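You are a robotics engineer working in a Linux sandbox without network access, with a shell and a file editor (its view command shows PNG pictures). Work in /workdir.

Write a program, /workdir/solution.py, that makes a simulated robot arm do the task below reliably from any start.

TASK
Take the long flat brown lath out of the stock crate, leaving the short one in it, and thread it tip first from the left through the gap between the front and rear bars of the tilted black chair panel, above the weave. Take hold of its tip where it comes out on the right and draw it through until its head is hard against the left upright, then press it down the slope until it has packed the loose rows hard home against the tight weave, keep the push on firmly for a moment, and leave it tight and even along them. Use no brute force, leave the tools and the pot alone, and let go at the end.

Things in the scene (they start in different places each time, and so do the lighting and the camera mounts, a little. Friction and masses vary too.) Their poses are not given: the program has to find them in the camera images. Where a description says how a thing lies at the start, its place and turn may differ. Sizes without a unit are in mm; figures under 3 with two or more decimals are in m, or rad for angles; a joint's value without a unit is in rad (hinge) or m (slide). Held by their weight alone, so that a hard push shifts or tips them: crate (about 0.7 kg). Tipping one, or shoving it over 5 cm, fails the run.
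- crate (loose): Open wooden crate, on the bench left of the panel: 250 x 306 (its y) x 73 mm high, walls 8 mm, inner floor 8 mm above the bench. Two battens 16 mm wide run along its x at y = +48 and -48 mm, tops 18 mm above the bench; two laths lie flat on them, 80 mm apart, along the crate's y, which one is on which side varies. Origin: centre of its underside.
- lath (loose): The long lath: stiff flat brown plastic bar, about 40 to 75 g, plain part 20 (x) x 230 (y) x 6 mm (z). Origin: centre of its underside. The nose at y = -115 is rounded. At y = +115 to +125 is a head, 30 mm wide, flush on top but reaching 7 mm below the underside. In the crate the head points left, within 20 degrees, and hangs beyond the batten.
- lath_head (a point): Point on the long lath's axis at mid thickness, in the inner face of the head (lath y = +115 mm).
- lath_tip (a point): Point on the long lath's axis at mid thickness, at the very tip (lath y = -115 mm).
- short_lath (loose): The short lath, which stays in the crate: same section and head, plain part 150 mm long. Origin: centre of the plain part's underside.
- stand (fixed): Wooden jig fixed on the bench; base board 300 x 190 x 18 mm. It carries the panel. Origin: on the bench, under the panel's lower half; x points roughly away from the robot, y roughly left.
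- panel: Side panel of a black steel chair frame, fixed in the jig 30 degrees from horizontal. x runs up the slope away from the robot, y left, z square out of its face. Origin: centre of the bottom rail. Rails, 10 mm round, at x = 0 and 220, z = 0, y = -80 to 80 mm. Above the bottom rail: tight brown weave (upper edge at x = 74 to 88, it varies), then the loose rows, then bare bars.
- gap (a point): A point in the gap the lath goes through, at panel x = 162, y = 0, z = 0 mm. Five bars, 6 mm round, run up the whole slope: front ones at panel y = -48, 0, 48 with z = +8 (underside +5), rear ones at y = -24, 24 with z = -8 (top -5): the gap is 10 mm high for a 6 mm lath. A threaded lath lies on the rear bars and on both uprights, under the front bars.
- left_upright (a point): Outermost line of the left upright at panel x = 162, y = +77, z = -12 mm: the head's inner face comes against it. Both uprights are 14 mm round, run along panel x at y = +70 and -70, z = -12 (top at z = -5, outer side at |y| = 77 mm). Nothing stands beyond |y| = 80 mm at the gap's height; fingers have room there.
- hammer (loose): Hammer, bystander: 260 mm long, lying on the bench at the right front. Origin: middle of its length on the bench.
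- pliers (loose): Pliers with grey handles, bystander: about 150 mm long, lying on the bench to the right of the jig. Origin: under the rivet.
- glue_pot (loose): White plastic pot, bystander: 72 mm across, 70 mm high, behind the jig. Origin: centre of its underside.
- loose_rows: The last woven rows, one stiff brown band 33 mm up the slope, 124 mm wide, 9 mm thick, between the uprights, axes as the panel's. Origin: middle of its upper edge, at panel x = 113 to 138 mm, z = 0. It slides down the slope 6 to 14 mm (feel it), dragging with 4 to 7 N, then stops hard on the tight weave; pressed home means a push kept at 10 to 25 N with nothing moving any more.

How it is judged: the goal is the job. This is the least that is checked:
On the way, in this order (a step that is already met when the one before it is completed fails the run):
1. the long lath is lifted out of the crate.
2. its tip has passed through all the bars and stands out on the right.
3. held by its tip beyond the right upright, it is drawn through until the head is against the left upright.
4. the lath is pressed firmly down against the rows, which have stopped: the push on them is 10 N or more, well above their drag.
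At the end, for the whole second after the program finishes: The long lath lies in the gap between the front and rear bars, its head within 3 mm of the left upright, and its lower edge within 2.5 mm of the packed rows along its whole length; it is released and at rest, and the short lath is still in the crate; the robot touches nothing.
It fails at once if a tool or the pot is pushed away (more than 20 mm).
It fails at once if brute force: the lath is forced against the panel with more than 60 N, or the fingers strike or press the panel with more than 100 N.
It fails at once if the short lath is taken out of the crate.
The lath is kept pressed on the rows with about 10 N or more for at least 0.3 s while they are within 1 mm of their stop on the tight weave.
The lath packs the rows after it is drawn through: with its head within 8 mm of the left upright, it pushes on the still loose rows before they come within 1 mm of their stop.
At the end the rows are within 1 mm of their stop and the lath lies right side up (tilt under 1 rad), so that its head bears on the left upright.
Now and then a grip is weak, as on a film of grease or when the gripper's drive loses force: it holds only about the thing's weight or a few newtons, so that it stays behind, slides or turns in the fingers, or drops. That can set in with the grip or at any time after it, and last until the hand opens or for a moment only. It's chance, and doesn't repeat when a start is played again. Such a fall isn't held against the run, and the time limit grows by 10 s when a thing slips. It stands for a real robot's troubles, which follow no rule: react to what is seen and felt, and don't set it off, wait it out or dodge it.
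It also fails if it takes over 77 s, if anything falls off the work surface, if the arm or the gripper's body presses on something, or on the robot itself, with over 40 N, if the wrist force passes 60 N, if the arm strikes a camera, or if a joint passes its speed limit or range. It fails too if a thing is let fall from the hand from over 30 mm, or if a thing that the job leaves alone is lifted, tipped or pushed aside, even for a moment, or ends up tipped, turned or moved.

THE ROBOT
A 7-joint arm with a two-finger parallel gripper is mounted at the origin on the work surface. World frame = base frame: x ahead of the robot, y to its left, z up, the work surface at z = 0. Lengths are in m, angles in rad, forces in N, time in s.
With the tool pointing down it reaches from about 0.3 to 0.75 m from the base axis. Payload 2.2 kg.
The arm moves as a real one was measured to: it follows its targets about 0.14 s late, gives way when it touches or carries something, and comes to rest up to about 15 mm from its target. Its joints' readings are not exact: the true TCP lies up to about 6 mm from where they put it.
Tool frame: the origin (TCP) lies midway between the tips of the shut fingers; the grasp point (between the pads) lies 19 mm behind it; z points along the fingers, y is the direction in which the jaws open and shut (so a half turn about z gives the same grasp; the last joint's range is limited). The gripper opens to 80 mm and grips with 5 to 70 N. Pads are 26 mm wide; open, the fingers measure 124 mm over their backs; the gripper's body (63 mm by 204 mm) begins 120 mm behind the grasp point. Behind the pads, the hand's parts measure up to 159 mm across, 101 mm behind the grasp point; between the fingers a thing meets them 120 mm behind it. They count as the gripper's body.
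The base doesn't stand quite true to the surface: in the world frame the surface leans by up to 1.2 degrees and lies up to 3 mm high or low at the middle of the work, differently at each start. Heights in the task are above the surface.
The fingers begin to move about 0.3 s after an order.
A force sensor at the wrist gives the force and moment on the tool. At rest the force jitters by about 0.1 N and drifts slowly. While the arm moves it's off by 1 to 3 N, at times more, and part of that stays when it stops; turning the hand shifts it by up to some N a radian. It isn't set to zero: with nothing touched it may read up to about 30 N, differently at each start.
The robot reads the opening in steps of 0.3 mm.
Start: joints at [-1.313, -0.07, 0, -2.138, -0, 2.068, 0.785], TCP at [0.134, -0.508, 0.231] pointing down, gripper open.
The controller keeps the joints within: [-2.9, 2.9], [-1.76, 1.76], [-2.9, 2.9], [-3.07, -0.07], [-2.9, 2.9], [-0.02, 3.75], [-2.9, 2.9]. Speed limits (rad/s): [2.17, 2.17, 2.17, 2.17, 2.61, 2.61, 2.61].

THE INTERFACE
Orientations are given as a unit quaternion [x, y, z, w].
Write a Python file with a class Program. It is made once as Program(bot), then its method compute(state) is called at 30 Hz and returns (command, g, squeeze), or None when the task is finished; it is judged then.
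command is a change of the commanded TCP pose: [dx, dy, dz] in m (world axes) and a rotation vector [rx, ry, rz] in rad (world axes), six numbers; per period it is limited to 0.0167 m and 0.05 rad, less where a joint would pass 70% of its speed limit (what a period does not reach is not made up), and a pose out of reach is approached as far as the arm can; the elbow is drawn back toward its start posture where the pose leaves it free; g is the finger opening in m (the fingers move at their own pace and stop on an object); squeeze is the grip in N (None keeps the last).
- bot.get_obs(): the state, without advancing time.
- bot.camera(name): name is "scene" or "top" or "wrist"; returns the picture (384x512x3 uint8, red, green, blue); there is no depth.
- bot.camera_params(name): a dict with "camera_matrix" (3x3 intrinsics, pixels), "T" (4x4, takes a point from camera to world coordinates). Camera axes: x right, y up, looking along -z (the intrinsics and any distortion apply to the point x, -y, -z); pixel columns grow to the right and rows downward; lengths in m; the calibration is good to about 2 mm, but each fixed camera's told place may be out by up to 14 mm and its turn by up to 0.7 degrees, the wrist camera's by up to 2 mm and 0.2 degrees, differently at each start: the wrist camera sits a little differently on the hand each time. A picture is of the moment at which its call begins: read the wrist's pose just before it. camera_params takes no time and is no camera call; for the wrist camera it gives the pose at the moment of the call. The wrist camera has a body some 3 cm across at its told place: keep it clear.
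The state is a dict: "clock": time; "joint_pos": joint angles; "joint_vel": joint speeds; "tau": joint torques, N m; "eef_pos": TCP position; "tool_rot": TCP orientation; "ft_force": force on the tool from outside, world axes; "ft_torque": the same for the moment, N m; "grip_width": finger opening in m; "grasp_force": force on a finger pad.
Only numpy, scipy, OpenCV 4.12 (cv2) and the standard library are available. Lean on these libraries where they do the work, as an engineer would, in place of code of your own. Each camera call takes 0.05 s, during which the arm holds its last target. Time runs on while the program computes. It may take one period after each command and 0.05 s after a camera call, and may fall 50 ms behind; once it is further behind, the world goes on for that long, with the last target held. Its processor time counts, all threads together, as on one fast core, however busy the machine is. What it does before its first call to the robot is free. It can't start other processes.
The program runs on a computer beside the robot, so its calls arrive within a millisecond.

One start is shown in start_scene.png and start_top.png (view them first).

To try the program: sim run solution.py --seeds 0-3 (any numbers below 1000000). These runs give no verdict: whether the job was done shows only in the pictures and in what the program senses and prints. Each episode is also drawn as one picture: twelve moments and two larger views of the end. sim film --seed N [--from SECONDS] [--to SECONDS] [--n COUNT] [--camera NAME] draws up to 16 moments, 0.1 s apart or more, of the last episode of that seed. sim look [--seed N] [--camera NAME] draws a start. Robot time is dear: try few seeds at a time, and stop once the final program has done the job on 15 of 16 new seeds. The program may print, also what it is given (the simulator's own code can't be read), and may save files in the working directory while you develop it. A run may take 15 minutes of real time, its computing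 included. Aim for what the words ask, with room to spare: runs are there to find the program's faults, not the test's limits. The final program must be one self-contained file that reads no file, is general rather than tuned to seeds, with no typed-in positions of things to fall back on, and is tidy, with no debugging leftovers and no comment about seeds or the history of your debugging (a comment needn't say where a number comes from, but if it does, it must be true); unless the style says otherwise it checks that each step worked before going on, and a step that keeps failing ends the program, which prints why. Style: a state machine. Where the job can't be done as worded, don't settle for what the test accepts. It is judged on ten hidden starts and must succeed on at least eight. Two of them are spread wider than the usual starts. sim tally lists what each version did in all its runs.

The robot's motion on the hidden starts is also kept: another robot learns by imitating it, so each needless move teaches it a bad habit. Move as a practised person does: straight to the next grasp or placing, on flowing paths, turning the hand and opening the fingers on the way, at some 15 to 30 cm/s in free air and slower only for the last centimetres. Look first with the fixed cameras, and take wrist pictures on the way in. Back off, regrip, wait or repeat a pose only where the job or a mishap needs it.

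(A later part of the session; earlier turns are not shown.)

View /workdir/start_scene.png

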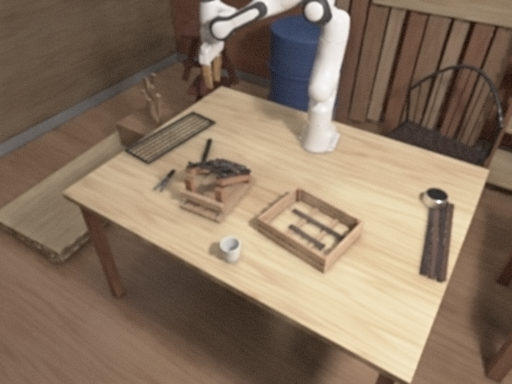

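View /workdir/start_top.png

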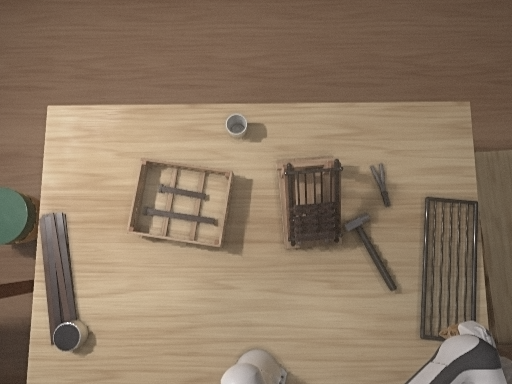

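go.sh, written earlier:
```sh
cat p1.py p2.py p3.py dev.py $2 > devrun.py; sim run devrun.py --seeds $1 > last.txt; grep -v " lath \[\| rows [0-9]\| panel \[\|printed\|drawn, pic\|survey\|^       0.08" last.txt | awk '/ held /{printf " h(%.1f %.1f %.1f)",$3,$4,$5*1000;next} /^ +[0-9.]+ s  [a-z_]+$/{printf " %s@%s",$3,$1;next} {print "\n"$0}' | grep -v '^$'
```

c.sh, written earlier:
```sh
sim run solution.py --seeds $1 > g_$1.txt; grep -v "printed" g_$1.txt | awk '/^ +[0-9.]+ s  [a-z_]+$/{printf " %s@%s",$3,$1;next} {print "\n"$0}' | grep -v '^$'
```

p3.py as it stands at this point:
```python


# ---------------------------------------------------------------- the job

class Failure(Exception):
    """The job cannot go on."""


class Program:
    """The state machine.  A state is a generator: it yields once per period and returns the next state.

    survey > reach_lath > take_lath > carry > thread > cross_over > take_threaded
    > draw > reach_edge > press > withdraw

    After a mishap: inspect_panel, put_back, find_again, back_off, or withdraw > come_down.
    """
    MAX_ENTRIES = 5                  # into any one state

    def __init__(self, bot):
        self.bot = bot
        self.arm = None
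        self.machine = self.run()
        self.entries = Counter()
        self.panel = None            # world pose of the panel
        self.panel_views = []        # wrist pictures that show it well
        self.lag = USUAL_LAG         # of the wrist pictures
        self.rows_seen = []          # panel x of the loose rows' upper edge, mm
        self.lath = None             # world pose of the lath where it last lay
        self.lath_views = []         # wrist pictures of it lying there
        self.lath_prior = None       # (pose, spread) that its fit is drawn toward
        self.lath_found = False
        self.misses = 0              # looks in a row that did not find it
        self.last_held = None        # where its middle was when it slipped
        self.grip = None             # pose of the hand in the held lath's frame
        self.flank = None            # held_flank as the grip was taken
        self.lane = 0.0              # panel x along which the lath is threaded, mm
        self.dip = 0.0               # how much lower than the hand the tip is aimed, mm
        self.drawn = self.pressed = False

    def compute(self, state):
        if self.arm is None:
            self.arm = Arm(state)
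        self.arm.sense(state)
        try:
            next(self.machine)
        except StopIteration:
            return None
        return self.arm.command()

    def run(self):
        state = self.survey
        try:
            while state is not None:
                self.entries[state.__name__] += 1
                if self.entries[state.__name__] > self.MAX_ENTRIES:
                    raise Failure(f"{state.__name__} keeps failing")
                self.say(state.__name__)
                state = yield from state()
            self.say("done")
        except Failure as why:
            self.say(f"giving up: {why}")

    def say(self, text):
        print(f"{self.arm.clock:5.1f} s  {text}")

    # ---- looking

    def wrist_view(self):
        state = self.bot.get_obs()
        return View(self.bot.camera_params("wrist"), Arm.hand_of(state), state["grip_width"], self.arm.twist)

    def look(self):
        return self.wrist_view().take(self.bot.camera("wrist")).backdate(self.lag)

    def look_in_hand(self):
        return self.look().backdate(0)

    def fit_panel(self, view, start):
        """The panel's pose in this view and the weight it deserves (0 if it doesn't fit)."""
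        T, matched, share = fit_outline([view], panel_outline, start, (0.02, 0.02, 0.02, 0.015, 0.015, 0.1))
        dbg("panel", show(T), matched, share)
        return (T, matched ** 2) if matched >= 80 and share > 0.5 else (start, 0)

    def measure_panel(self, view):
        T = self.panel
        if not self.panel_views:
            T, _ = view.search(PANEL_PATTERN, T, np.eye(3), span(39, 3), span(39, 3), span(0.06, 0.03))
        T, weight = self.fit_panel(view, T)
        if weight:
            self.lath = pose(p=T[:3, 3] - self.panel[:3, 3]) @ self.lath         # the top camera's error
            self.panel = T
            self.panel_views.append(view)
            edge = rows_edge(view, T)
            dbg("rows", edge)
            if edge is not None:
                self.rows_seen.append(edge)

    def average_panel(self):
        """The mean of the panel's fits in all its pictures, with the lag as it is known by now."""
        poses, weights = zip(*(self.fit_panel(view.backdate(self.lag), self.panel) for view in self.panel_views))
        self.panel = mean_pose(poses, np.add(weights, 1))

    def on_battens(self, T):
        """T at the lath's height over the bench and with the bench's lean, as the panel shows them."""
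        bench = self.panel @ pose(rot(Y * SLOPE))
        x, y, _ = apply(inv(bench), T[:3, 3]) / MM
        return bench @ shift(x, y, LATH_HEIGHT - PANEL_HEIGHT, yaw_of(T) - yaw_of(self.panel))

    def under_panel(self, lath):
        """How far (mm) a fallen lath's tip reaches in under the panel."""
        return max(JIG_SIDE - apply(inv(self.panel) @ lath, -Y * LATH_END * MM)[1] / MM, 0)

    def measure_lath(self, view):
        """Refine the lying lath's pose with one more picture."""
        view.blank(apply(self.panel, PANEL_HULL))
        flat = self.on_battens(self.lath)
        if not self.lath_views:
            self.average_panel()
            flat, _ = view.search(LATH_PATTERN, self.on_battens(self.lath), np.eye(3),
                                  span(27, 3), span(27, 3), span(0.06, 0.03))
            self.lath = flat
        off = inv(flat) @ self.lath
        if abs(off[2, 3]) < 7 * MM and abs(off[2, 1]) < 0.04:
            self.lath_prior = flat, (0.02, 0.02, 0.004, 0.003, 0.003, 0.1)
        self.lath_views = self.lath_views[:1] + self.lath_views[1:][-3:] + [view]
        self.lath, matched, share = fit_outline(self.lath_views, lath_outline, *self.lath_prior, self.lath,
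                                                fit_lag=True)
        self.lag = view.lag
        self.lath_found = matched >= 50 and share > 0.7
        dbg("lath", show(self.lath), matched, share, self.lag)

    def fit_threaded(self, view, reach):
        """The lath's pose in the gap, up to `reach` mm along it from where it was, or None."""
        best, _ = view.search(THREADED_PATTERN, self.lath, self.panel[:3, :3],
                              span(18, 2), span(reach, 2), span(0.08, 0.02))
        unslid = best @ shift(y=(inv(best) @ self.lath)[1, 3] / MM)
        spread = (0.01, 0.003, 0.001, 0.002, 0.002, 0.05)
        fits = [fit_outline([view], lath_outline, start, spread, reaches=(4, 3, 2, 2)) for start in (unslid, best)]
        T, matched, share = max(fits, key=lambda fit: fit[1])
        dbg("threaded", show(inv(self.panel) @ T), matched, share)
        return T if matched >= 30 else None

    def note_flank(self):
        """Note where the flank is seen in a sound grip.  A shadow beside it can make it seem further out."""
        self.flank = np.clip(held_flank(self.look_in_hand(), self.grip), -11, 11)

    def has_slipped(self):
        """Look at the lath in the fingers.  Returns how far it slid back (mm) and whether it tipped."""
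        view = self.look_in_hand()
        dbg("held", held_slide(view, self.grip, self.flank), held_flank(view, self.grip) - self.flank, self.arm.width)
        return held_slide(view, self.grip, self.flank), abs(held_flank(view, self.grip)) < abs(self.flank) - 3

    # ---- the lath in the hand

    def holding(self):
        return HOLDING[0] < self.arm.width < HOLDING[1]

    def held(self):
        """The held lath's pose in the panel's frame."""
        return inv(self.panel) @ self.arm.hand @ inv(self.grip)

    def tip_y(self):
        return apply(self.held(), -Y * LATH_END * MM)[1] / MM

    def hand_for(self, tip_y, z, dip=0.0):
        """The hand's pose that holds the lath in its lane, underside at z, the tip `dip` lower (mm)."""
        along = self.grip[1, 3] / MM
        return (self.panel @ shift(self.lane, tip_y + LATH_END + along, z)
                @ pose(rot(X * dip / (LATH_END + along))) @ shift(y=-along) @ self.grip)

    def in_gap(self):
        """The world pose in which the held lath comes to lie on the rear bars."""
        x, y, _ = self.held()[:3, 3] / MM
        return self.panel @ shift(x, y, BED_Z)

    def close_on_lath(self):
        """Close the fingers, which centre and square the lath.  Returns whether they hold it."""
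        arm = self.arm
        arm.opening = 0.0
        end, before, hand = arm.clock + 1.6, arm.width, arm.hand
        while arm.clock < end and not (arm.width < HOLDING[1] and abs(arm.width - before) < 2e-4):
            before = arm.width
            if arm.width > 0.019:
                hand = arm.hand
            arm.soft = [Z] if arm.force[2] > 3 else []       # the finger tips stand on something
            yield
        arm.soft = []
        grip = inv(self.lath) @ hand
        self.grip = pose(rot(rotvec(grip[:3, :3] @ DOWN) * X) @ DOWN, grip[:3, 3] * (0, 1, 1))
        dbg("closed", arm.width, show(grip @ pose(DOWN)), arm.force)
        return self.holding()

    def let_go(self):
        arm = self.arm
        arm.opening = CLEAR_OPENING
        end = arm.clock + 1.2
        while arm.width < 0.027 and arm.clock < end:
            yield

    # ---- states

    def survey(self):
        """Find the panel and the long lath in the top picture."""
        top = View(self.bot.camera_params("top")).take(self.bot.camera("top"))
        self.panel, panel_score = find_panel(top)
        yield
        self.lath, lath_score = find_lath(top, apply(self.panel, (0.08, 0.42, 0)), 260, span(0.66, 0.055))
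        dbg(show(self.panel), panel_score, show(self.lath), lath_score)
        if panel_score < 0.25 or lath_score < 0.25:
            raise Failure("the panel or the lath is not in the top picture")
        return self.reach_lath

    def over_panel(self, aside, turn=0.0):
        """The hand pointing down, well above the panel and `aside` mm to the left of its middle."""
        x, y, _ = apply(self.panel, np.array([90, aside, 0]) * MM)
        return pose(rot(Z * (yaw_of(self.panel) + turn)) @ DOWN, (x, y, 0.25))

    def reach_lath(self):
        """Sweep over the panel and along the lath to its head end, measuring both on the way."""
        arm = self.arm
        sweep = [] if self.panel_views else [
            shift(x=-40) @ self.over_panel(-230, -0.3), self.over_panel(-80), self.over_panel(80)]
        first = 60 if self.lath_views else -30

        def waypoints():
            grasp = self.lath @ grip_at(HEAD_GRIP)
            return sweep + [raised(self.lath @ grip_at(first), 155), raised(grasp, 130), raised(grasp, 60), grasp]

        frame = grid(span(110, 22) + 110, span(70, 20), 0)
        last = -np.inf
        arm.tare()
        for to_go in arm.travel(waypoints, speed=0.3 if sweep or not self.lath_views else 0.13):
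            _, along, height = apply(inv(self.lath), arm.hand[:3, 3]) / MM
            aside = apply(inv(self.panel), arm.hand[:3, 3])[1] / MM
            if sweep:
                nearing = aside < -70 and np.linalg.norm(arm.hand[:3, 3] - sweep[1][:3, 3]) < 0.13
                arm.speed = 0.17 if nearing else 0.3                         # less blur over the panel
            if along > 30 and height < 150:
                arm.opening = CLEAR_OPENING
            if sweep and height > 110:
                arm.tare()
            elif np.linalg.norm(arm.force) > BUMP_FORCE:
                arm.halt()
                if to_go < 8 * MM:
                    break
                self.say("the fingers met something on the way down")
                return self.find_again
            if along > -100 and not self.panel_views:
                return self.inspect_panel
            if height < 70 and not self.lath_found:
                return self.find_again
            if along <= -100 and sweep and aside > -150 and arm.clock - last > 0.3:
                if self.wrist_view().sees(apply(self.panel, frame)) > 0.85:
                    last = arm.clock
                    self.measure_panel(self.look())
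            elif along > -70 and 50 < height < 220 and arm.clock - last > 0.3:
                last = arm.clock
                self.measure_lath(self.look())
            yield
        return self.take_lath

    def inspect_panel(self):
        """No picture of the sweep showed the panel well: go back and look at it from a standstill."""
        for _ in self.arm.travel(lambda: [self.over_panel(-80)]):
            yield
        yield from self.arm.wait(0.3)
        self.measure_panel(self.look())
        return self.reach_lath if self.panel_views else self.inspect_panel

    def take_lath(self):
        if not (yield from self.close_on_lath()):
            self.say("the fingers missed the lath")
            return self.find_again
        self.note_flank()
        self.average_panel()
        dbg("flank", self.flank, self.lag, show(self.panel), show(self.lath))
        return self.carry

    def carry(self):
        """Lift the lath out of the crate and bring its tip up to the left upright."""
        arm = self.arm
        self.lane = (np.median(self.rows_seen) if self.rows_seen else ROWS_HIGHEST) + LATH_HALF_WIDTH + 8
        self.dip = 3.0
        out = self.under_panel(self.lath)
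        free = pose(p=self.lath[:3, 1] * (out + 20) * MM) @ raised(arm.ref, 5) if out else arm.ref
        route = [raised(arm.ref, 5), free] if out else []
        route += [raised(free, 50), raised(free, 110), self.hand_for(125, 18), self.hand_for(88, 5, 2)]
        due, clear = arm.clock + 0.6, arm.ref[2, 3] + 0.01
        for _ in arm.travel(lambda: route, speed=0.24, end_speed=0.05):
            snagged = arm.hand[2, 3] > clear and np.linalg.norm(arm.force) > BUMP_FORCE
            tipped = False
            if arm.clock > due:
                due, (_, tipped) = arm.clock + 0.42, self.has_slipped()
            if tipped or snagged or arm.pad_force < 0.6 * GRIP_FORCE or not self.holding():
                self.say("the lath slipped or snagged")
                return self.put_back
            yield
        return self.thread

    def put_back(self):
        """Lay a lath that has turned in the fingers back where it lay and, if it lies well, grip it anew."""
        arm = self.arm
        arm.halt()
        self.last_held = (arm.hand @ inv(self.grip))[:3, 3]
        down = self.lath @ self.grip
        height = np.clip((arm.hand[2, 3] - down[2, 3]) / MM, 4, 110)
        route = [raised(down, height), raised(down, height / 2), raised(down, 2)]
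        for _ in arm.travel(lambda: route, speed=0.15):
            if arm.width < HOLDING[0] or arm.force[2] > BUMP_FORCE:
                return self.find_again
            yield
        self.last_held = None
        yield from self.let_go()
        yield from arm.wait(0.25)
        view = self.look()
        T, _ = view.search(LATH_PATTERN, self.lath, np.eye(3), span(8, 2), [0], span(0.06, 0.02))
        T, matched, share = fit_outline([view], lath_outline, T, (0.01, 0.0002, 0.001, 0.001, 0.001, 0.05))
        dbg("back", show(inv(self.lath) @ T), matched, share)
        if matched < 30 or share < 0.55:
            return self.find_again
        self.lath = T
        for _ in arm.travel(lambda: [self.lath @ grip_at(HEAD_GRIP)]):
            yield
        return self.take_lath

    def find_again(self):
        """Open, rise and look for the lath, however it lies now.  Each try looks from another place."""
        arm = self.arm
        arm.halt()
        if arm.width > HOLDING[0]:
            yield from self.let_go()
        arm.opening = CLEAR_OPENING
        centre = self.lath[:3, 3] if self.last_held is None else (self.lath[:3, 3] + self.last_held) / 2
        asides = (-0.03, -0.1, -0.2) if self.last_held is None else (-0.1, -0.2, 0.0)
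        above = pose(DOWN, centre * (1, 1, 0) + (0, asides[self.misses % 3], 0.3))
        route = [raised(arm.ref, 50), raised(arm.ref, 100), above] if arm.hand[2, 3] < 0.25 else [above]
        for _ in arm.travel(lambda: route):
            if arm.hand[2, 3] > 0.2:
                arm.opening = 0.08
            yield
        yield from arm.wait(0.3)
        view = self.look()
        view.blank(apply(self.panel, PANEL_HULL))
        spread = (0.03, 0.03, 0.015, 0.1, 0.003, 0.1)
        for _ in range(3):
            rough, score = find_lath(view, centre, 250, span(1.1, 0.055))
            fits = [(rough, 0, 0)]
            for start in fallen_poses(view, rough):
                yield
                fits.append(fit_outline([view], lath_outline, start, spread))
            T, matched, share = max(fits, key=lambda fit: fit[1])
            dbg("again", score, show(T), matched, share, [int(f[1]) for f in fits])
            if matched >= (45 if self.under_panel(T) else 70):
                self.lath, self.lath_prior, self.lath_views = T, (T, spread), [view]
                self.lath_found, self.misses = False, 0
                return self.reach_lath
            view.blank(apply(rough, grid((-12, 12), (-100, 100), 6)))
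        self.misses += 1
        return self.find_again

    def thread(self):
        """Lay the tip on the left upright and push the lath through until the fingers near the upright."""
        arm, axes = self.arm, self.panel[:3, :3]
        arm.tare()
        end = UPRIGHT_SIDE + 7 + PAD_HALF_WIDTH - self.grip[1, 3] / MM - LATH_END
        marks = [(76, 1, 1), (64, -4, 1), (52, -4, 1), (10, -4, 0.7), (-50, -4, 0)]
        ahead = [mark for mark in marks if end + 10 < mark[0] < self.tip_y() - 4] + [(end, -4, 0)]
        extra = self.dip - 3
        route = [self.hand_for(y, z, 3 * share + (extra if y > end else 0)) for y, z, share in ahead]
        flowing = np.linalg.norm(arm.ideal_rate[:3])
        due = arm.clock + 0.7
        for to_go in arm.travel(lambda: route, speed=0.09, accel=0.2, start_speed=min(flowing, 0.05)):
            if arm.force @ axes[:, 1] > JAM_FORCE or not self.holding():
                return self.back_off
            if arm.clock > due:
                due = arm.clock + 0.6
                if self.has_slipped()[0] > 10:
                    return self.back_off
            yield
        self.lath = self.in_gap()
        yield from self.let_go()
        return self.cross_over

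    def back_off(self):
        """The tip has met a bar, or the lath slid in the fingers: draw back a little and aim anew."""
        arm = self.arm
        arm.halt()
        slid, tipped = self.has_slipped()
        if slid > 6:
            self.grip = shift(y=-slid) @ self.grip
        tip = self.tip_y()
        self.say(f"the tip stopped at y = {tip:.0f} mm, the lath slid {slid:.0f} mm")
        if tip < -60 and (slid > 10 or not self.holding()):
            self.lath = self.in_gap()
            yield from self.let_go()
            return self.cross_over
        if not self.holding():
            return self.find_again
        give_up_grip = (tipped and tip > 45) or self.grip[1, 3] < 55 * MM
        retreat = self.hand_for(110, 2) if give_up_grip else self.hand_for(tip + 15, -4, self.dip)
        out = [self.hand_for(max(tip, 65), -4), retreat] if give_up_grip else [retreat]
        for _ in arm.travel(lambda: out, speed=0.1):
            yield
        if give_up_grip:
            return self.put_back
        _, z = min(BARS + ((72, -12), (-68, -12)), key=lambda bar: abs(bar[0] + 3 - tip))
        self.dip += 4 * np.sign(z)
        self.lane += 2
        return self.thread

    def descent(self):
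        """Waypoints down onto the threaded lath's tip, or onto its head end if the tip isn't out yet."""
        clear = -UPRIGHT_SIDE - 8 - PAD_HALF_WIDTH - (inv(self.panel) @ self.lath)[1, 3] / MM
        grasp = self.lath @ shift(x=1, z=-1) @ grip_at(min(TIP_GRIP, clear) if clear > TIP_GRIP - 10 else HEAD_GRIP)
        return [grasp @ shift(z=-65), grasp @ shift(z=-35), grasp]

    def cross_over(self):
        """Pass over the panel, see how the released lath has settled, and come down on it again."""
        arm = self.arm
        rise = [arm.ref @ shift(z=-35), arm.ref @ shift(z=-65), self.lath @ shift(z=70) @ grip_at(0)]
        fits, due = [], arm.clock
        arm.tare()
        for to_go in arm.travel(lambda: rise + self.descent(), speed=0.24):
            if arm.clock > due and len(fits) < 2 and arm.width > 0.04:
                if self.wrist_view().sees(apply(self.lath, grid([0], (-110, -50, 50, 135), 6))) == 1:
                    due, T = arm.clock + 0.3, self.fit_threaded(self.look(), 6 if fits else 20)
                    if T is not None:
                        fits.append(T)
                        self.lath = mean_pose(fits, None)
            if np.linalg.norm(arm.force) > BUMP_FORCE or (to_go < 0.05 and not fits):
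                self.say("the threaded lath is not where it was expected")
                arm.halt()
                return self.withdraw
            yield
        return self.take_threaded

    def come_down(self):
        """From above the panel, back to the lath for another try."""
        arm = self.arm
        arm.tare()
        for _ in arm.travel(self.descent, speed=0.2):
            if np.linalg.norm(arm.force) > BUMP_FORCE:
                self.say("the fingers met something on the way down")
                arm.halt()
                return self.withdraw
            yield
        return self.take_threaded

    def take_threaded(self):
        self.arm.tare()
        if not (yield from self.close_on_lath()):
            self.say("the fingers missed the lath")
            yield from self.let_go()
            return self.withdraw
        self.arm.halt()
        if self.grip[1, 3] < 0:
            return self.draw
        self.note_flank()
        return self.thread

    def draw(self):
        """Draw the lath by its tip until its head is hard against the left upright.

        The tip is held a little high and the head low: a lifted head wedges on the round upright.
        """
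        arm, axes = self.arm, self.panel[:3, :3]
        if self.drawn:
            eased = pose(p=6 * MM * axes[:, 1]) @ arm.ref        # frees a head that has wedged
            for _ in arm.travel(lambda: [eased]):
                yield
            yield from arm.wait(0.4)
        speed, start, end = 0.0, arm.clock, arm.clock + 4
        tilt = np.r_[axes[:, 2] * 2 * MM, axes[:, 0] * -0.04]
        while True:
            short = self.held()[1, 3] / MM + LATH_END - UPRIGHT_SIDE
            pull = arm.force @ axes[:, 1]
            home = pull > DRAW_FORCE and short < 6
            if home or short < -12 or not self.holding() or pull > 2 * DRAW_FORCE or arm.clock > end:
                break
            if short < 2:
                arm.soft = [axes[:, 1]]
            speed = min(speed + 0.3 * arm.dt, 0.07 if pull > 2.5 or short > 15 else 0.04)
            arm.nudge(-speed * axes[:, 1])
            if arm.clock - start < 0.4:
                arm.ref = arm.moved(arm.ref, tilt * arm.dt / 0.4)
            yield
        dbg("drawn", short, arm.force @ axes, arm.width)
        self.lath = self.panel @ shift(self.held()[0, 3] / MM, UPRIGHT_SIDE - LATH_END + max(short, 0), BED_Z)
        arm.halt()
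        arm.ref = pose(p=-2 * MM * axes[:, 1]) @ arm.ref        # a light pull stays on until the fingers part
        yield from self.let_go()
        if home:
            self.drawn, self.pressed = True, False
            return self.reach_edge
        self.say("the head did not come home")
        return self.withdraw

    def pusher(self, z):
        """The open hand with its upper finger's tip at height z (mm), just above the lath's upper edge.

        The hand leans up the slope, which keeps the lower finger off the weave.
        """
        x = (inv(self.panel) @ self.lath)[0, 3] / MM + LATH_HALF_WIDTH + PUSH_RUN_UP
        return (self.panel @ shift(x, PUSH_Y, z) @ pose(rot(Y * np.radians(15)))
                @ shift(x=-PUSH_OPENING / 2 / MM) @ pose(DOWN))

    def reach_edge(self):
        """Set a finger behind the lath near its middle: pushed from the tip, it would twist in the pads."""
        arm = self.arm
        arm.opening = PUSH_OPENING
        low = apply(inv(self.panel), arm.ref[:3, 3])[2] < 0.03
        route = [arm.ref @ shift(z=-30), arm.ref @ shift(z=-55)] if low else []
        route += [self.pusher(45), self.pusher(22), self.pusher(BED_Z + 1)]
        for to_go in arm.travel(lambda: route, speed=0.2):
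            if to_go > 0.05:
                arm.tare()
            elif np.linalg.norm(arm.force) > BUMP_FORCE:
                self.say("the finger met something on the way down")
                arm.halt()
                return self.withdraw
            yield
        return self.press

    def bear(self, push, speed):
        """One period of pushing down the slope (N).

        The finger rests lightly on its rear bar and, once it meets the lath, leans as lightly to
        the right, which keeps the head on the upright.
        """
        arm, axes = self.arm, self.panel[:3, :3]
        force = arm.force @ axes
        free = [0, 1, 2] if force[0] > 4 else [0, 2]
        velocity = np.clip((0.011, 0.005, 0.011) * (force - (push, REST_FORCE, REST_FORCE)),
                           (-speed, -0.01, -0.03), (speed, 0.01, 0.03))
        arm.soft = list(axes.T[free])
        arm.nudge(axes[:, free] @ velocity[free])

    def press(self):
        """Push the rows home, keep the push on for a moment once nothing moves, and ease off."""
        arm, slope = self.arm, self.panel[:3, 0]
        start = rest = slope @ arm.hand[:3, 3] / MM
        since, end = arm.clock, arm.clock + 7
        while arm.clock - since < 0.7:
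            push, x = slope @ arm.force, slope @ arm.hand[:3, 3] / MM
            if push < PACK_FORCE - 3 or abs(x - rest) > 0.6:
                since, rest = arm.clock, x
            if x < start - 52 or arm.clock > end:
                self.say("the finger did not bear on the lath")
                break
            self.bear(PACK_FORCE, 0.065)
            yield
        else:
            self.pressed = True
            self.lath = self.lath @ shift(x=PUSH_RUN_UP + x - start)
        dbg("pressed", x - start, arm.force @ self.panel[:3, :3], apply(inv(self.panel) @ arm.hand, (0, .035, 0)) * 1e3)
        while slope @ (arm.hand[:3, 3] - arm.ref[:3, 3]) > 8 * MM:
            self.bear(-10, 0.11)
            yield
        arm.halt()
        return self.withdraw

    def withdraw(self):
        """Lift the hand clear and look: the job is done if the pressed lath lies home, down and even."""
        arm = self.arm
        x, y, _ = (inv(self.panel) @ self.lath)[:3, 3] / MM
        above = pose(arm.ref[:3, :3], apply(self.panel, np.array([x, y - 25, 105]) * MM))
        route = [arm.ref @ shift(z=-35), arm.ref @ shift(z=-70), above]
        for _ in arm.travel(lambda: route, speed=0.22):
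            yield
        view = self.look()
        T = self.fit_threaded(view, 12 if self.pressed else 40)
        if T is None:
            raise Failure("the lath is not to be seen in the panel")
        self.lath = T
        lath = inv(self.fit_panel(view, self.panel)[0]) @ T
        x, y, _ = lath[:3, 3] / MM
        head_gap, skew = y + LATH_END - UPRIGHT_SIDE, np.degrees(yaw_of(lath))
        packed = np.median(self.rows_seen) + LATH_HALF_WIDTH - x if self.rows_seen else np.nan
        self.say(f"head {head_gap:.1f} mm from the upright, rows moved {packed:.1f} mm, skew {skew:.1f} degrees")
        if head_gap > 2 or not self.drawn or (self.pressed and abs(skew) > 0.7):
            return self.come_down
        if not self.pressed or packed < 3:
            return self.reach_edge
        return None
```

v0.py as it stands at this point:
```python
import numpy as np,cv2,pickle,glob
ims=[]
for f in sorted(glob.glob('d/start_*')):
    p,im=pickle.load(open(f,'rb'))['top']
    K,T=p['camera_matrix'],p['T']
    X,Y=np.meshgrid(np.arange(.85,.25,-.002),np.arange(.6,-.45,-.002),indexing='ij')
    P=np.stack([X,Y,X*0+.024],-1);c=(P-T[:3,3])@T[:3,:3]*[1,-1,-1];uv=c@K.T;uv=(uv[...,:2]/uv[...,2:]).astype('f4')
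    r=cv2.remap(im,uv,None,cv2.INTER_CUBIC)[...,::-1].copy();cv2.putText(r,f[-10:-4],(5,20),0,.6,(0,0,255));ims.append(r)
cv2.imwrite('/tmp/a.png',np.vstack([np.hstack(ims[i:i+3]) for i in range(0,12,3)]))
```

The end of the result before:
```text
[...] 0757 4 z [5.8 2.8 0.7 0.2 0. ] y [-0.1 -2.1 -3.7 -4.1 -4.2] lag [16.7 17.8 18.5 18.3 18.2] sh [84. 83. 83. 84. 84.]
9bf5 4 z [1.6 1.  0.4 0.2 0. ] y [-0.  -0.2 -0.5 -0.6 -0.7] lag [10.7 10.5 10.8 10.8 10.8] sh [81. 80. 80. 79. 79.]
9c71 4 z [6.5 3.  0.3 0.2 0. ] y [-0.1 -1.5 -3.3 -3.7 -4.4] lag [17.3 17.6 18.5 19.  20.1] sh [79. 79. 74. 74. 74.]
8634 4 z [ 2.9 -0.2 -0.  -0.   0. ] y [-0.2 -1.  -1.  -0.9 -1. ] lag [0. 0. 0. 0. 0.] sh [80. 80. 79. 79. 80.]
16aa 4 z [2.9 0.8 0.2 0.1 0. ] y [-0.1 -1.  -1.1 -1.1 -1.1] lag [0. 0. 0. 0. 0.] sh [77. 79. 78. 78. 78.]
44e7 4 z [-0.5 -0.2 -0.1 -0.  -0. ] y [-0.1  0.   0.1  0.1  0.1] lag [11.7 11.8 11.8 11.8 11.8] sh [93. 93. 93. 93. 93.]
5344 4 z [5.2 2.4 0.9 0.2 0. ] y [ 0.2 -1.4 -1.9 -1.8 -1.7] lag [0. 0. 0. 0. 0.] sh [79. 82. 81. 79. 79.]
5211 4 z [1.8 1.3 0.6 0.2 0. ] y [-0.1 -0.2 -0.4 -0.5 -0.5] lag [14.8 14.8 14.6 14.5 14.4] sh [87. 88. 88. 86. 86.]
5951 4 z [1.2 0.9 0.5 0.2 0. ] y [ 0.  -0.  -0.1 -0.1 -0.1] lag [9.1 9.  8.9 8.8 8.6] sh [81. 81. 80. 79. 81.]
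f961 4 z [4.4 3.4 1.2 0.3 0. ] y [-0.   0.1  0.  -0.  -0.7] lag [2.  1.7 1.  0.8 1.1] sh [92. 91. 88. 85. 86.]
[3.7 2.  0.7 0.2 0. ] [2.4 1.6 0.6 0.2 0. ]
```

```bash
cd /workdir && python3 - <<'EOF'
s=open('p3.py').read()
def rep(a,b):
    global s
    assert s.count(a)==1,a
    s=s.replace(a,b)
rep("""                return self.put_back
            yield
        return self.thread
""","""                return self.put_back
            yield
        arm.tare()
        return self.thread
""")
rep("""        arm, axes = self.arm, self.panel[:3, :3]
        arm.tare()
        end = UPRIGHT""","""        arm, axes = self.arm, self.panel[:3, :3]
        end = UPRIGHT""")
rep('''        """The tip has met a bar, or the lath slid in the fingers: draw back a little and aim anew."""
        arm = self.arm
        arm.halt()
''','''        """The tip has met a bar, or the lath slid in the fingers: draw back a little and aim anew.

        A lath that is well inside pivots on the bars it has passed, and the hand gives way to the
        force of that.  Otherwise the tip is aimed away from the bar it has met.
        """
        arm = self.arm
        arm.halt()
        lever = arm.force @ self.panel[:3, 2]
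''')
rep("""        give_up_grip = (tipped""","""        pivoting = tip < 40 and abs(lever) > 3
        if pivoting:
            self.grip = shift(z=4 * np.sign(lever)) @ self.grip
        give_up_grip = (tipped""")
rep("""        _, z = min(BARS + ((72, -12), (-68, -12)), key=lambda bar: abs(bar[0] + 3 - tip))
        self.dip += 4 * np.sign(z)
        self.lane += 2
""","""        if not pivoting:
            _, z = min(BARS + ((72, -12), (-68, -12)), key=lambda bar: abs(bar[0] + 3 - tip))
            self.dip += 4 * np.sign(z)
            self.lane += 2
""")
rep("""        slid, tipped = self.has_slipped()
        if slid > 6:""","""        slid, tipped = self.has_slipped()
        if slid > 8:""")
rep("""        tip = self.tip_y()
        self.say""","""        tip = self.tip_y()
        dbg("lever", lever)
        self.say""")
open('p3.py','w').write(s)
EOF
sh go.sh 305
```

```text
seed 305: ran (24.9 s)
  peaks (forces smoothed over 0.04 s; joint_speed as a share of its limit): {'wrist_N': 19.57, 'joint_speed': 0.37}
 reach_lath@0.1 take_lath@5.7
       6.45 closed 0.0173 [ 0.51 98.21 -7.78] [-0.3   0.01 -0.07] [ 0.15 -0.06 -0.81]
       6.45 flank 11.0 0.0008 [ 486.21 -215.03   71.52] [  0.11 -29.6    0.99] [560.46 148.34  27.41] [-1.18  0.47  0.85]
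 carry@6.5 h(5.2 0.0 17.3) h(5.2 -0.8 17.3) h(5.7 -1.5 17.3) h(5.7 0.2 17.3) thread@8.5 h(6.2 0.5 17.3) h(6.7 4.8 17.3) back_off@10.2 h(6.7 1.8 17.3)
       10.23 lever 7.7256
     10.2 s  the tip stopped at y = -48 mm, the lath slid 7 mm
 thread@10.6 back_off@11.1 h(4.7 2.5 17.3)
       11.05 lever 5.1493
     11.1 s  the tip stopped at y = -50 mm, the lath slid 5 mm
 thread@11.4 h(2.7 1.0 17.3) cross_over@13.2
       13.92 threaded [133.64  -2.22  -5.08] [-0.57  0.    0.  ] 62 0.6966
       14.23 threaded [133.79  -1.85  -6.75] [-0.55  0.    0.04] 65 0.6701
 take_threaded@15.4
       16.15 closed 0.0173 [   3.41 -100.17   -8.45] [-0.18 -0.32  0.13] [-0.26  0.05  0.31]
 draw@16.1
       17.22 drawn 0.2279 [-1.4   7.05  0.97] 0.0173
 reach_edge@17.7 press@19.6
       21.75 pressed -24.0568 [19.19  1.91  2.63] [125.04  21.92  -9.32]
 withdraw@22.3
       23.55 threaded [119.97 -37.06  -6.05] [ 0.2   0.01 -0.  ] 60 0.6186
     23.6 s  head 0.1 mm from the upright, rows moved 10.3 mm, skew 0.1 degrees
 done@23.6
    d/run_e2e0.pkl
1 run
```

```bash
cd /workdir && sed -i 's/flat, (0.02, 0.02, 0.004, 0.003, 0.003, 0.1)/flat, (0.02, 0.02, 0.001, 0.003, 0.003, 0.1)/' p3.py && sh go.sh 305,115; grep " lath \[" last.txt
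```

```text
seed 305: ran (23.28 s)
  peaks (forces smoothed over 0.04 s; joint_speed as a share of its limit): {'wrist_N': 20.33, 'joint_speed': 0.36}
 reach_lath@0.1 take_lath@5.7
       6.45 closed 0.0173 [ 0.59 98.3  -7.71] [-0.3   0.01 -0.06] [-0.04 -0.19 -0.88]
       6.45 flank 11.0 0.002 [ 486.17 -215.22   71.59] [  0.07 -29.6    1.  ] [560.74 148.18  19.06] [-1.2   0.45  0.87]
 carry@6.5 h(2.3 1.2 17.3) h(2.8 0.0 17.3) h(2.8 -0.5 17.3) h(2.8 1.0 17.3) thread@8.5 h(2.8 1.0 17.3) h(2.8 4.8 17.3) h(3.3 0.8 17.3) h(2.3 1.0 17.3) cross_over@11.7
       12.40 threaded [134.05  -0.65  -5.22] [-0.84  0.   -0.01] 61 0.6854
       12.72 threaded [134.06  -0.08  -6.88] [-0.73  0.    0.02] 69 0.7113
 take_threaded@13.8
       14.57 closed 0.0173 [   3.25 -100.17   -8.33] [-0.15 -0.28  0.12] [-0.56 -0.02  0.52]
 draw@14.6
       15.53 drawn 1.0335 [-1.53  7.18  3.3 ] 0.0173
 reach_edge@16.0 press@18.0
       20.10 pressed -24.4571 [19.22  2.09  2.45] [125.    22.37  -9.11]
 withdraw@20.7
       21.93 threaded [120.   -36.66  -6.06] [ 0.17  0.   -0.  ] 62 0.6392
     21.9 s  head 0.2 mm from the upright, rows moved 10.3 mm, skew 0.0 degrees
 done@21.9
    d/run_a1a3.pkl
seed 115: ran (25.73 s)
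  peaks (forces smoothed over 0.04 s; joint_speed as a share of its limit): {'wrist_N': 20.01, 'joint_speed': 0.52}
 reach_lath@0.1 take_lath@5.8
       6.52 closed 0.0173 [ 0.54 98.39 -8.03] [-0.14  0.03 -0.02] [-0.73  0.16 -0.46]
       6.52 flank 11.0 0.0 [419.12 -81.59  76.74] [  6.88 -29.25   0.01] [488.12 273.17  15.02] [-4.44  0.8  -0.14]
 carry@6.5
      6.7 s  the lath slipped or snagged
 put_back@6.7
       7.63 back [-0.4  -0.16 -0.14] [-0.24 -0.   -0.  ] 52 0.8387
 take_lath@7.8
       8.55 closed 0.0142 [ 0.31 98.47 -6.08] [-0.01 -0.02  0.05] [-0.82  0.01 -0.35]
       8.55 flank 11.0 0.0 [419.15 -81.57  76.71] [  6.87 -29.26   0.  ] [487.71 273.04  14.88] [-4.69  0.79 -0.14]
 carry@8.6 h(1.0 -1.2 14.2) h(1.0 -2.2 14.2) h(1.0 -2.8 14.2) thread@10.5 h(2.0 -1.2 14.2) h(1.5 3.8 14.2) h(2.0 -1.2 14.2) h(1.5 -1.8 14.2) cross_over@13.7
       14.45 threaded [142.98  -1.51  -5.  ] [0.02 0.   0.01] 56 0.6292
       14.77 threaded [142.81  -1.95  -7.12] [0.09 0.   0.04] 67 0.6907
 take_threaded@15.9
       16.72 closed 0.0142 [   1.24 -101.05   -9.67] [ 0.1   0.3  -0.28] [-0.71 -0.22 -0.4 ]
 draw@16.7
       17.85 drawn -2.6007 [-0.73  7.49 -0.65] 0.0139
 reach_edge@18.4 press@20.3
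       22.52 pressed -26.8723 [19.32  1.57  1.01] [133.71  22.64  -8.47]
 withdraw@23.1
       24.38 threaded [129.55 -37.73  -5.93] [ 0.1   0.   -0.01] 67 0.6907
     24.4 s  head 0.4 mm from the upright, rows moved 11.3 mm, skew 0.0 degrees
 done@24.4
    d/run_cd20.pkl
2 run
       4.22 lath [560.7  149.25  17.02] [-1.13  0.4   0.92] 90 0.9278 0.0007
       4.53 lath [560.69 149.24  17.25] [-1.16  0.4   0.94] 175 0.9021 0.0
       4.85 lath [560.62 147.83  19.24] [-1.17  0.4   0.89] 267 0.9175 0.0037
       5.17 lath [560.74 148.18  19.06] [-1.2   0.45  0.87] 343 0.9122 0.002
       4.28 lath [487.58 271.33  14.34] [-4.3   0.73 -0.13] 84 0.9545 0.0072
       4.60 lath [488.23 276.95  14.67] [-4.42  0.73 -0.14] 153 0.8315 0.0
       4.92 lath [488.24 276.91  16.57] [-4.42  0.75 -0.24] 232 0.8256 0.0
       5.23 lath [488.12 273.17  15.02] [-4.44  0.8  -0.14] 346 0.9428 0.0
```

```bash
cd /workdir && python3 build.py && awk 'length>118{print FNR": "length}' solution.py; grep -c "dbg" solution.py; sh c.sh 400-404 | grep -v drawn
```

```text
0
seed 400: ran (23.5 s)
  peaks (forces smoothed over 0.04 s; joint_speed as a share of its limit): {'wrist_N': 19.56, 'joint_speed': 0.44}
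 survey@0.0 reach_lath@0.1 take_lath@5.7 carry@6.5 thread@8.4 cross_over@11.6 take_threaded@13.8 draw@14.5 reach_edge@16.1 press@18.1 withdraw@20.9
     22.1 s  head -0.3 mm from the upright, rows moved 6.3 mm, skew 0.0 degrees
 done@22.1
seed 401: ran (23.42 s)
  peaks (forces smoothed over 0.04 s; joint_speed as a share of its limit): {'wrist_N': 19.52, 'joint_speed': 0.37}
 survey@0.0 reach_lath@0.1 take_lath@6.0 carry@6.7 thread@8.8 cross_over@11.9 take_threaded@14.1 draw@14.8 reach_edge@16.4 press@18.3 withdraw@20.8
     22.1 s  head -0.3 mm from the upright, rows moved 8.4 mm, skew -0.0 degrees
 done@22.1
seed 402: ran (23.33 s)
  peaks (forces smoothed over 0.04 s; joint_speed as a share of its limit): {'wrist_N': 19.84, 'joint_speed': 0.42}
 survey@0.0 reach_lath@0.1 take_lath@5.6 carry@6.3 thread@8.3 cross_over@11.4 take_threaded@13.6 draw@14.3 reach_edge@16.0 press@18.0 withdraw@20.7
     22.0 s  head -0.0 mm from the upright, rows moved 5.1 mm, skew 0.1 degrees
 done@22.0
seed 403: ran (23.38 s)
  peaks (forces smoothed over 0.04 s; joint_speed as a share of its limit): {'wrist_N': 19.8, 'joint_speed': 0.4}
 survey@0.0 reach_lath@0.1 take_lath@5.9 carry@6.7 thread@8.6 cross_over@11.7 take_threaded@13.9 draw@14.6 reach_edge@16.1 press@18.1 withdraw@20.8
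     22.0 s  head 0.2 mm from the upright, rows moved 9.1 mm, skew 0.1 degrees
 done@22.0
seed 404: ran (32.03 s)
  peaks (forces smoothed over 0.04 s; joint_speed as a share of its limit): {'wrist_N': 20.55, 'joint_speed': 0.46}
 survey@0.0 reach_lath@0.1 take_lath@5.8 carry@6.6
      6.7 s  the lath slipped or snagged
 put_back@6.7 take_lath@7.8 carry@8.6
     10.2 s  the lath slipped or snagged
 put_back@10.2 take_lath@13.4 carry@14.2 thread@16.3 cross_over@19.5 take_threaded@21.6 draw@22.4 reach_edge@24.0 press@25.9 withdraw@29.4
     30.7 s  head -1.4 mm from the upright, rows moved 6.1 mm, skew 0.1 degrees
 done@30.7
5 run
```

```bash
cd /workdir && sh c.sh 405-410 | grep -v drawn
```

```text
seed 405: ran (24.07 s)
  peaks (forces smoothed over 0.04 s; joint_speed as a share of its limit): {'wrist_N': 20.17, 'joint_speed': 0.41}
 survey@0.0 reach_lath@0.1 take_lath@6.2 carry@6.9 thread@9.0 cross_over@12.2 take_threaded@14.3 draw@15.1 reach_edge@16.7 press@18.7 withdraw@21.4
     22.7 s  head 0.4 mm from the upright, rows moved 4.1 mm, skew -0.0 degrees
 done@22.7
seed 406: ran (23.72 s)
  peaks (forces smoothed over 0.04 s; joint_speed as a share of its limit): {'wrist_N': 20.32, 'joint_speed': 0.41}
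 survey@0.0 reach_lath@0.1 take_lath@5.9 carry@6.7 thread@8.8 cross_over@12.0 take_threaded@14.1 draw@14.9 reach_edge@16.4 press@18.4 withdraw@21.1
     22.4 s  head 0.8 mm from the upright, rows moved 6.3 mm, skew 0.0 degrees
 done@22.4
seed 407: ran (23.98 s)
  peaks (forces smoothed over 0.04 s; joint_speed as a share of its limit): {'wrist_N': 19.88, 'joint_speed': 0.44}
 survey@0.0 reach_lath@0.1 take_lath@6.0 carry@6.7 thread@8.8 cross_over@11.9 take_threaded@14.1 draw@14.9 reach_edge@16.6 press@18.5 withdraw@21.4
     22.6 s  head -0.3 mm from the upright, rows moved 6.6 mm, skew 0.1 degrees
 done@22.6
seed 408: ran (39.45 s, 0.13 s of it while the program computed)
  peaks (forces smoothed over 0.04 s; joint_speed as a share of its limit): {'wrist_N': 20.16, 'joint_speed': 0.46}
 survey@0.0 reach_lath@0.1 take_lath@5.8 carry@6.5 thread@8.7 back_off@9.4
      9.4 s  the tip stopped at y = 115 mm, the lath slid 74 mm
 put_back@9.7 find_again@12.2 find_again@15.1 find_again@16.5 reach_lath@18.5 take_lath@21.4 carry@22.1 thread@24.2 cross_over@27.4 take_threaded@29.6 draw@30.3 reach_edge@32.0 press@34.0 withdraw@36.8
     38.1 s  head 0.1 mm from the upright, rows moved 12.0 mm, skew -0.0 degrees
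 done@38.1
seed 409: ran (23.65 s)
  peaks (forces smoothed over 0.04 s; joint_speed as a share of its limit): {'wrist_N': 20.28, 'joint_speed': 0.46}
 survey@0.0 reach_lath@0.1 take_lath@6.0 carry@6.7 thread@8.8 cross_over@12.0 take_threaded@14.1 draw@14.9 reach_edge@16.4 press@18.4 withdraw@21.0
     22.3 s  head -0.1 mm from the upright, rows moved 6.4 mm, skew 0.0 degrees
 done@22.3
seed 410: ran (23.82 s)
  peaks (forces smoothed over 0.04 s; joint_speed as a share of its limit): {'wrist_N': 19.55, 'joint_speed': 0.45}
 survey@0.0 reach_lath@0.1 take_lath@5.8 carry@6.6 thread@8.7 cross_over@11.8 take_threaded@14.0 draw@14.8 reach_edge@16.4 press@18.4 withdraw@21.2
     22.5 s  head -0.4 mm from the upright, rows moved 7.7 mm, skew 0.0 degrees
 done@22.5
6 run
```

```bash
cd /workdir && sh c.sh 411-415 | grep -v drawn; sim tally | tail -6; sim film --seed 408 --from 8.3 --to 21.5 --n 16 --camera wrist
python3 - <<'EOF'
import cv2,glob,numpy as np
T=[]
for s in range(400,416):
    f=glob.glob('pics/film_*_%d.png'%s)[0]; im=cv2.imread(f)[675:,:600][10:330,150:540].copy(); cv2.putText(im,str(s),(5,20),0,.7,(0,0,255),2); T.append(im)
cv2.imwrite('/tmp/a.png',np.vstack([np.hstack(T[i:i+4]) for i in range(0,16,4)]))
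EOF
```

View /tmp/a.png

```text
seed 411: ran (28.0 s)
  peaks (forces smoothed over 0.04 s; joint_speed as a share of its limit): {'wrist_N': 19.41, 'joint_speed': 0.47}
 survey@0.0 reach_lath@0.1 take_lath@5.7 carry@6.4
      6.7 s  the lath slipped or snagged
 put_back@6.7 take_lath@7.9 carry@8.7
      8.8 s  the lath slipped or snagged
 put_back@8.8 take_lath@9.7 carry@10.5 thread@12.4 cross_over@15.6 take_threaded@17.9 draw@18.7 reach_edge@20.3 press@22.3 withdraw@25.4
     26.6 s  head 0.9 mm from the upright, rows moved 4.7 mm, skew -0.0 degrees
 done@26.6
seed 412: ran (23.55 s)
  peaks (forces smoothed over 0.04 s; joint_speed as a share of its limit): {'wrist_N': 20.47, 'joint_speed': 0.43}
 survey@0.0 reach_lath@0.1 take_lath@5.6 carry@6.3 thread@8.5 cross_over@11.7 take_threaded@13.8 draw@14.6 reach_edge@16.1 press@18.1 withdraw@20.9
     22.2 s  head 0.2 mm from the upright, rows moved 11.3 mm, skew -0.0 degrees
 done@22.2
seed 413: ran (23.68 s)
  peaks (forces smoothed over 0.04 s; joint_speed as a share of its limit): {'wrist_N': 19.4, 'joint_speed': 0.59}
 survey@0.0 reach_lath@0.1 take_lath@5.7 carry@6.4 thread@8.5 cross_over@11.7 take_threaded@14.0 draw@14.7 reach_edge@16.3 press@18.3 withdraw@21.1
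     22.3 s  head -0.2 mm from the upright, rows moved 9.5 mm, skew -0.0 degrees
 done@22.3
seed 414: ran (23.82 s)
  peaks (forces smoothed over 0.04 s; joint_speed as a share of its limit): {'wrist_N': 20.37, 'joint_speed': 0.42}
 survey@0.0 reach_lath@0.1 take_lath@5.9 carry@6.6 thread@8.7 cross_over@11.9 take_threaded@14.1 draw@14.8 reach_edge@16.4 press@18.3 withdraw@21.2
     22.5 s  head 0.4 mm from the upright, rows moved 8.8 mm, skew 0.0 degrees
 done@22.5
seed 415: ran (24.02 s)
  peaks (forces smoothed over 0.04 s; joint_speed as a share of its limit): {'wrist_N': 19.71, 'joint_speed': 0.64}
 survey@0.0 reach_lath@0.1 take_lath@5.9 carry@6.7 thread@8.7 cross_over@11.9 take_threaded@14.2 draw@14.9 reach_edge@16.5 press@18.5 withdraw@21.4
     22.7 s  head -0.2 mm from the upright, rows moved 12.4 mm, skew 0.1 degrees
 done@22.7
5 run
version 22, devrun.py: 1 runs, on seeds 114; peak wrist force 20 N, highest fall 0 mm, largest shift of a thing to be left alone 0 mm
version 23, solution.py: 10 runs, on seeds 300-309; peak wrist force 20 N, highest fall 0 mm, largest shift of a thing to be left alone 0 mm
version 24, devrun.py: 1 runs, on seeds 305; peak wrist force 11 N, highest fall 0 mm, largest shift of a thing to be left alone 0 mm
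version 25, devrun.py: 1 runs, on seeds 305; peak wrist force 20 N, highest fall 0 mm, largest shift of a thing to be left alone 0 mm
version 26, devrun.py: 2 runs, on seeds 115,305; peak wrist force 20 N, highest fall 0 mm, largest shift of a thing to be left alone 0 mm
version 27, solution.py as it stands: 16 runs, on seeds 400-415; peak wrist force 21 N, highest fall 0 mm, largest shift of a thing to be left alone 0 mm
picture: /workdir/pics/part_8_408.png
```

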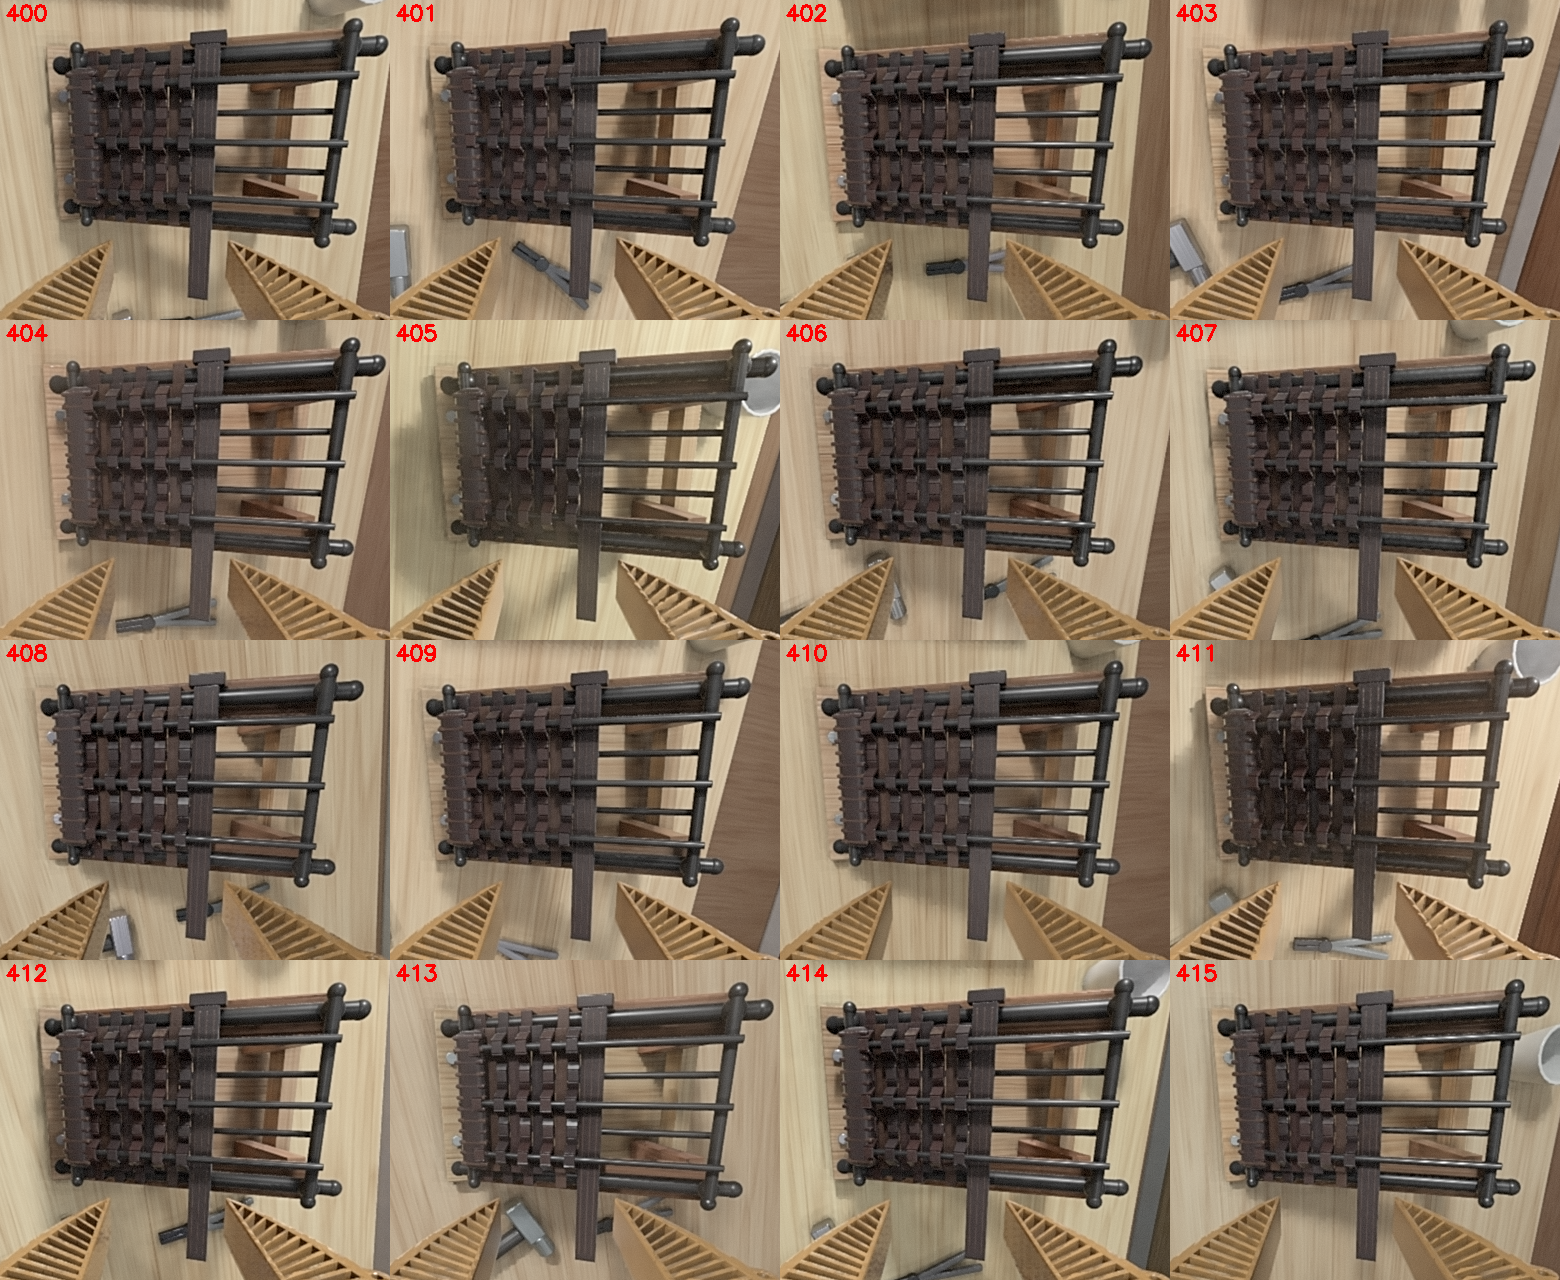

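View /workdir/pics/part_8_408.png

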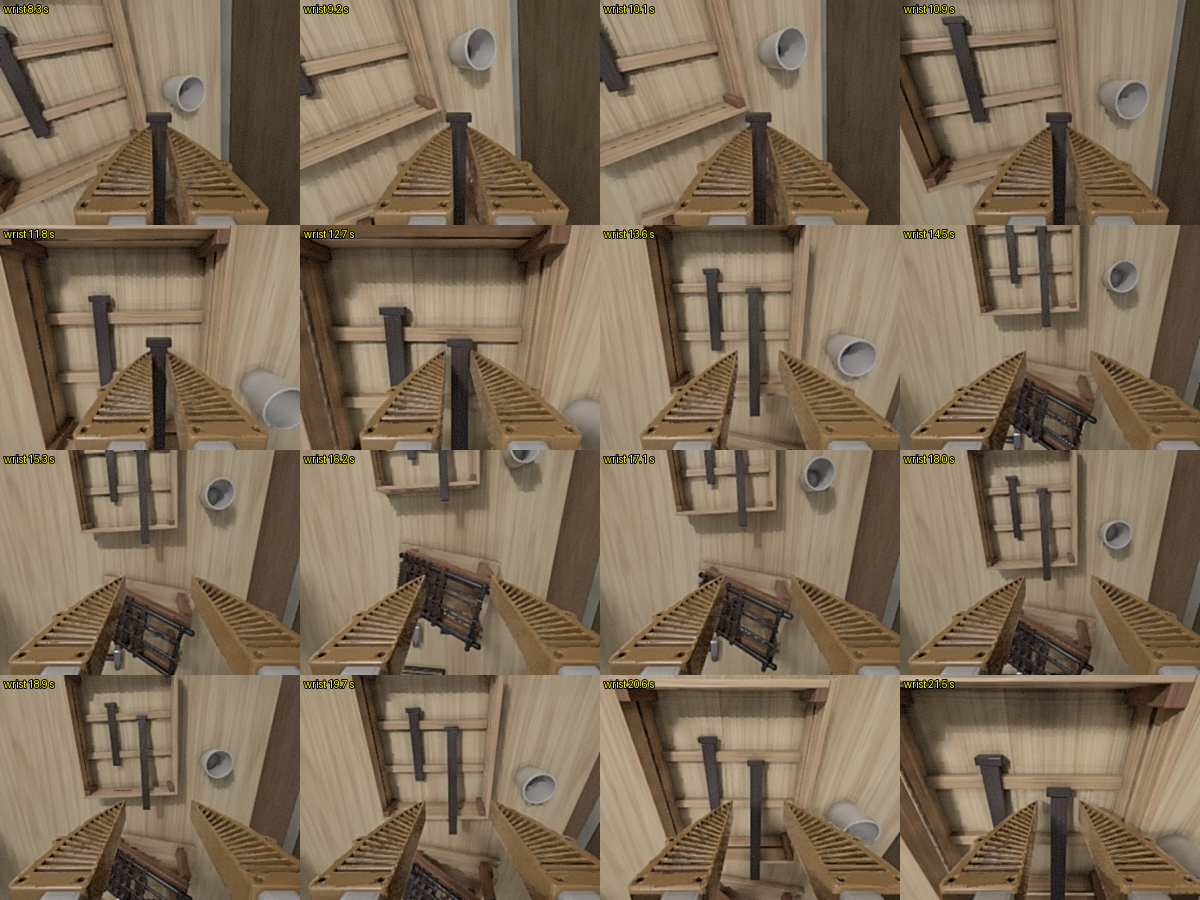

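```bash
cd /workdir && python3 -c "import ast;ast.parse(open('solution.py').read())" && wc -l solution.py && grep -niE "dbg|seed|debug|open\(|pickle|todo" solution.py; grep -n "^import\|^from" solution.py; sim tally | tail -1
```

```text
1109 solution.py
6:from collections import Counter
8:import cv2
9:import numpy as np
10:from scipy import ndimage
11:from scipy.interpolate import BSpline
12:from scipy.spatial.transform import Rotation
version 27, solution.py as it stands: 16 runs, on seeds 400-415; peak wrist force 21 N, highest fall 0 mm, largest shift of a thing to be left alone 0 mm
```

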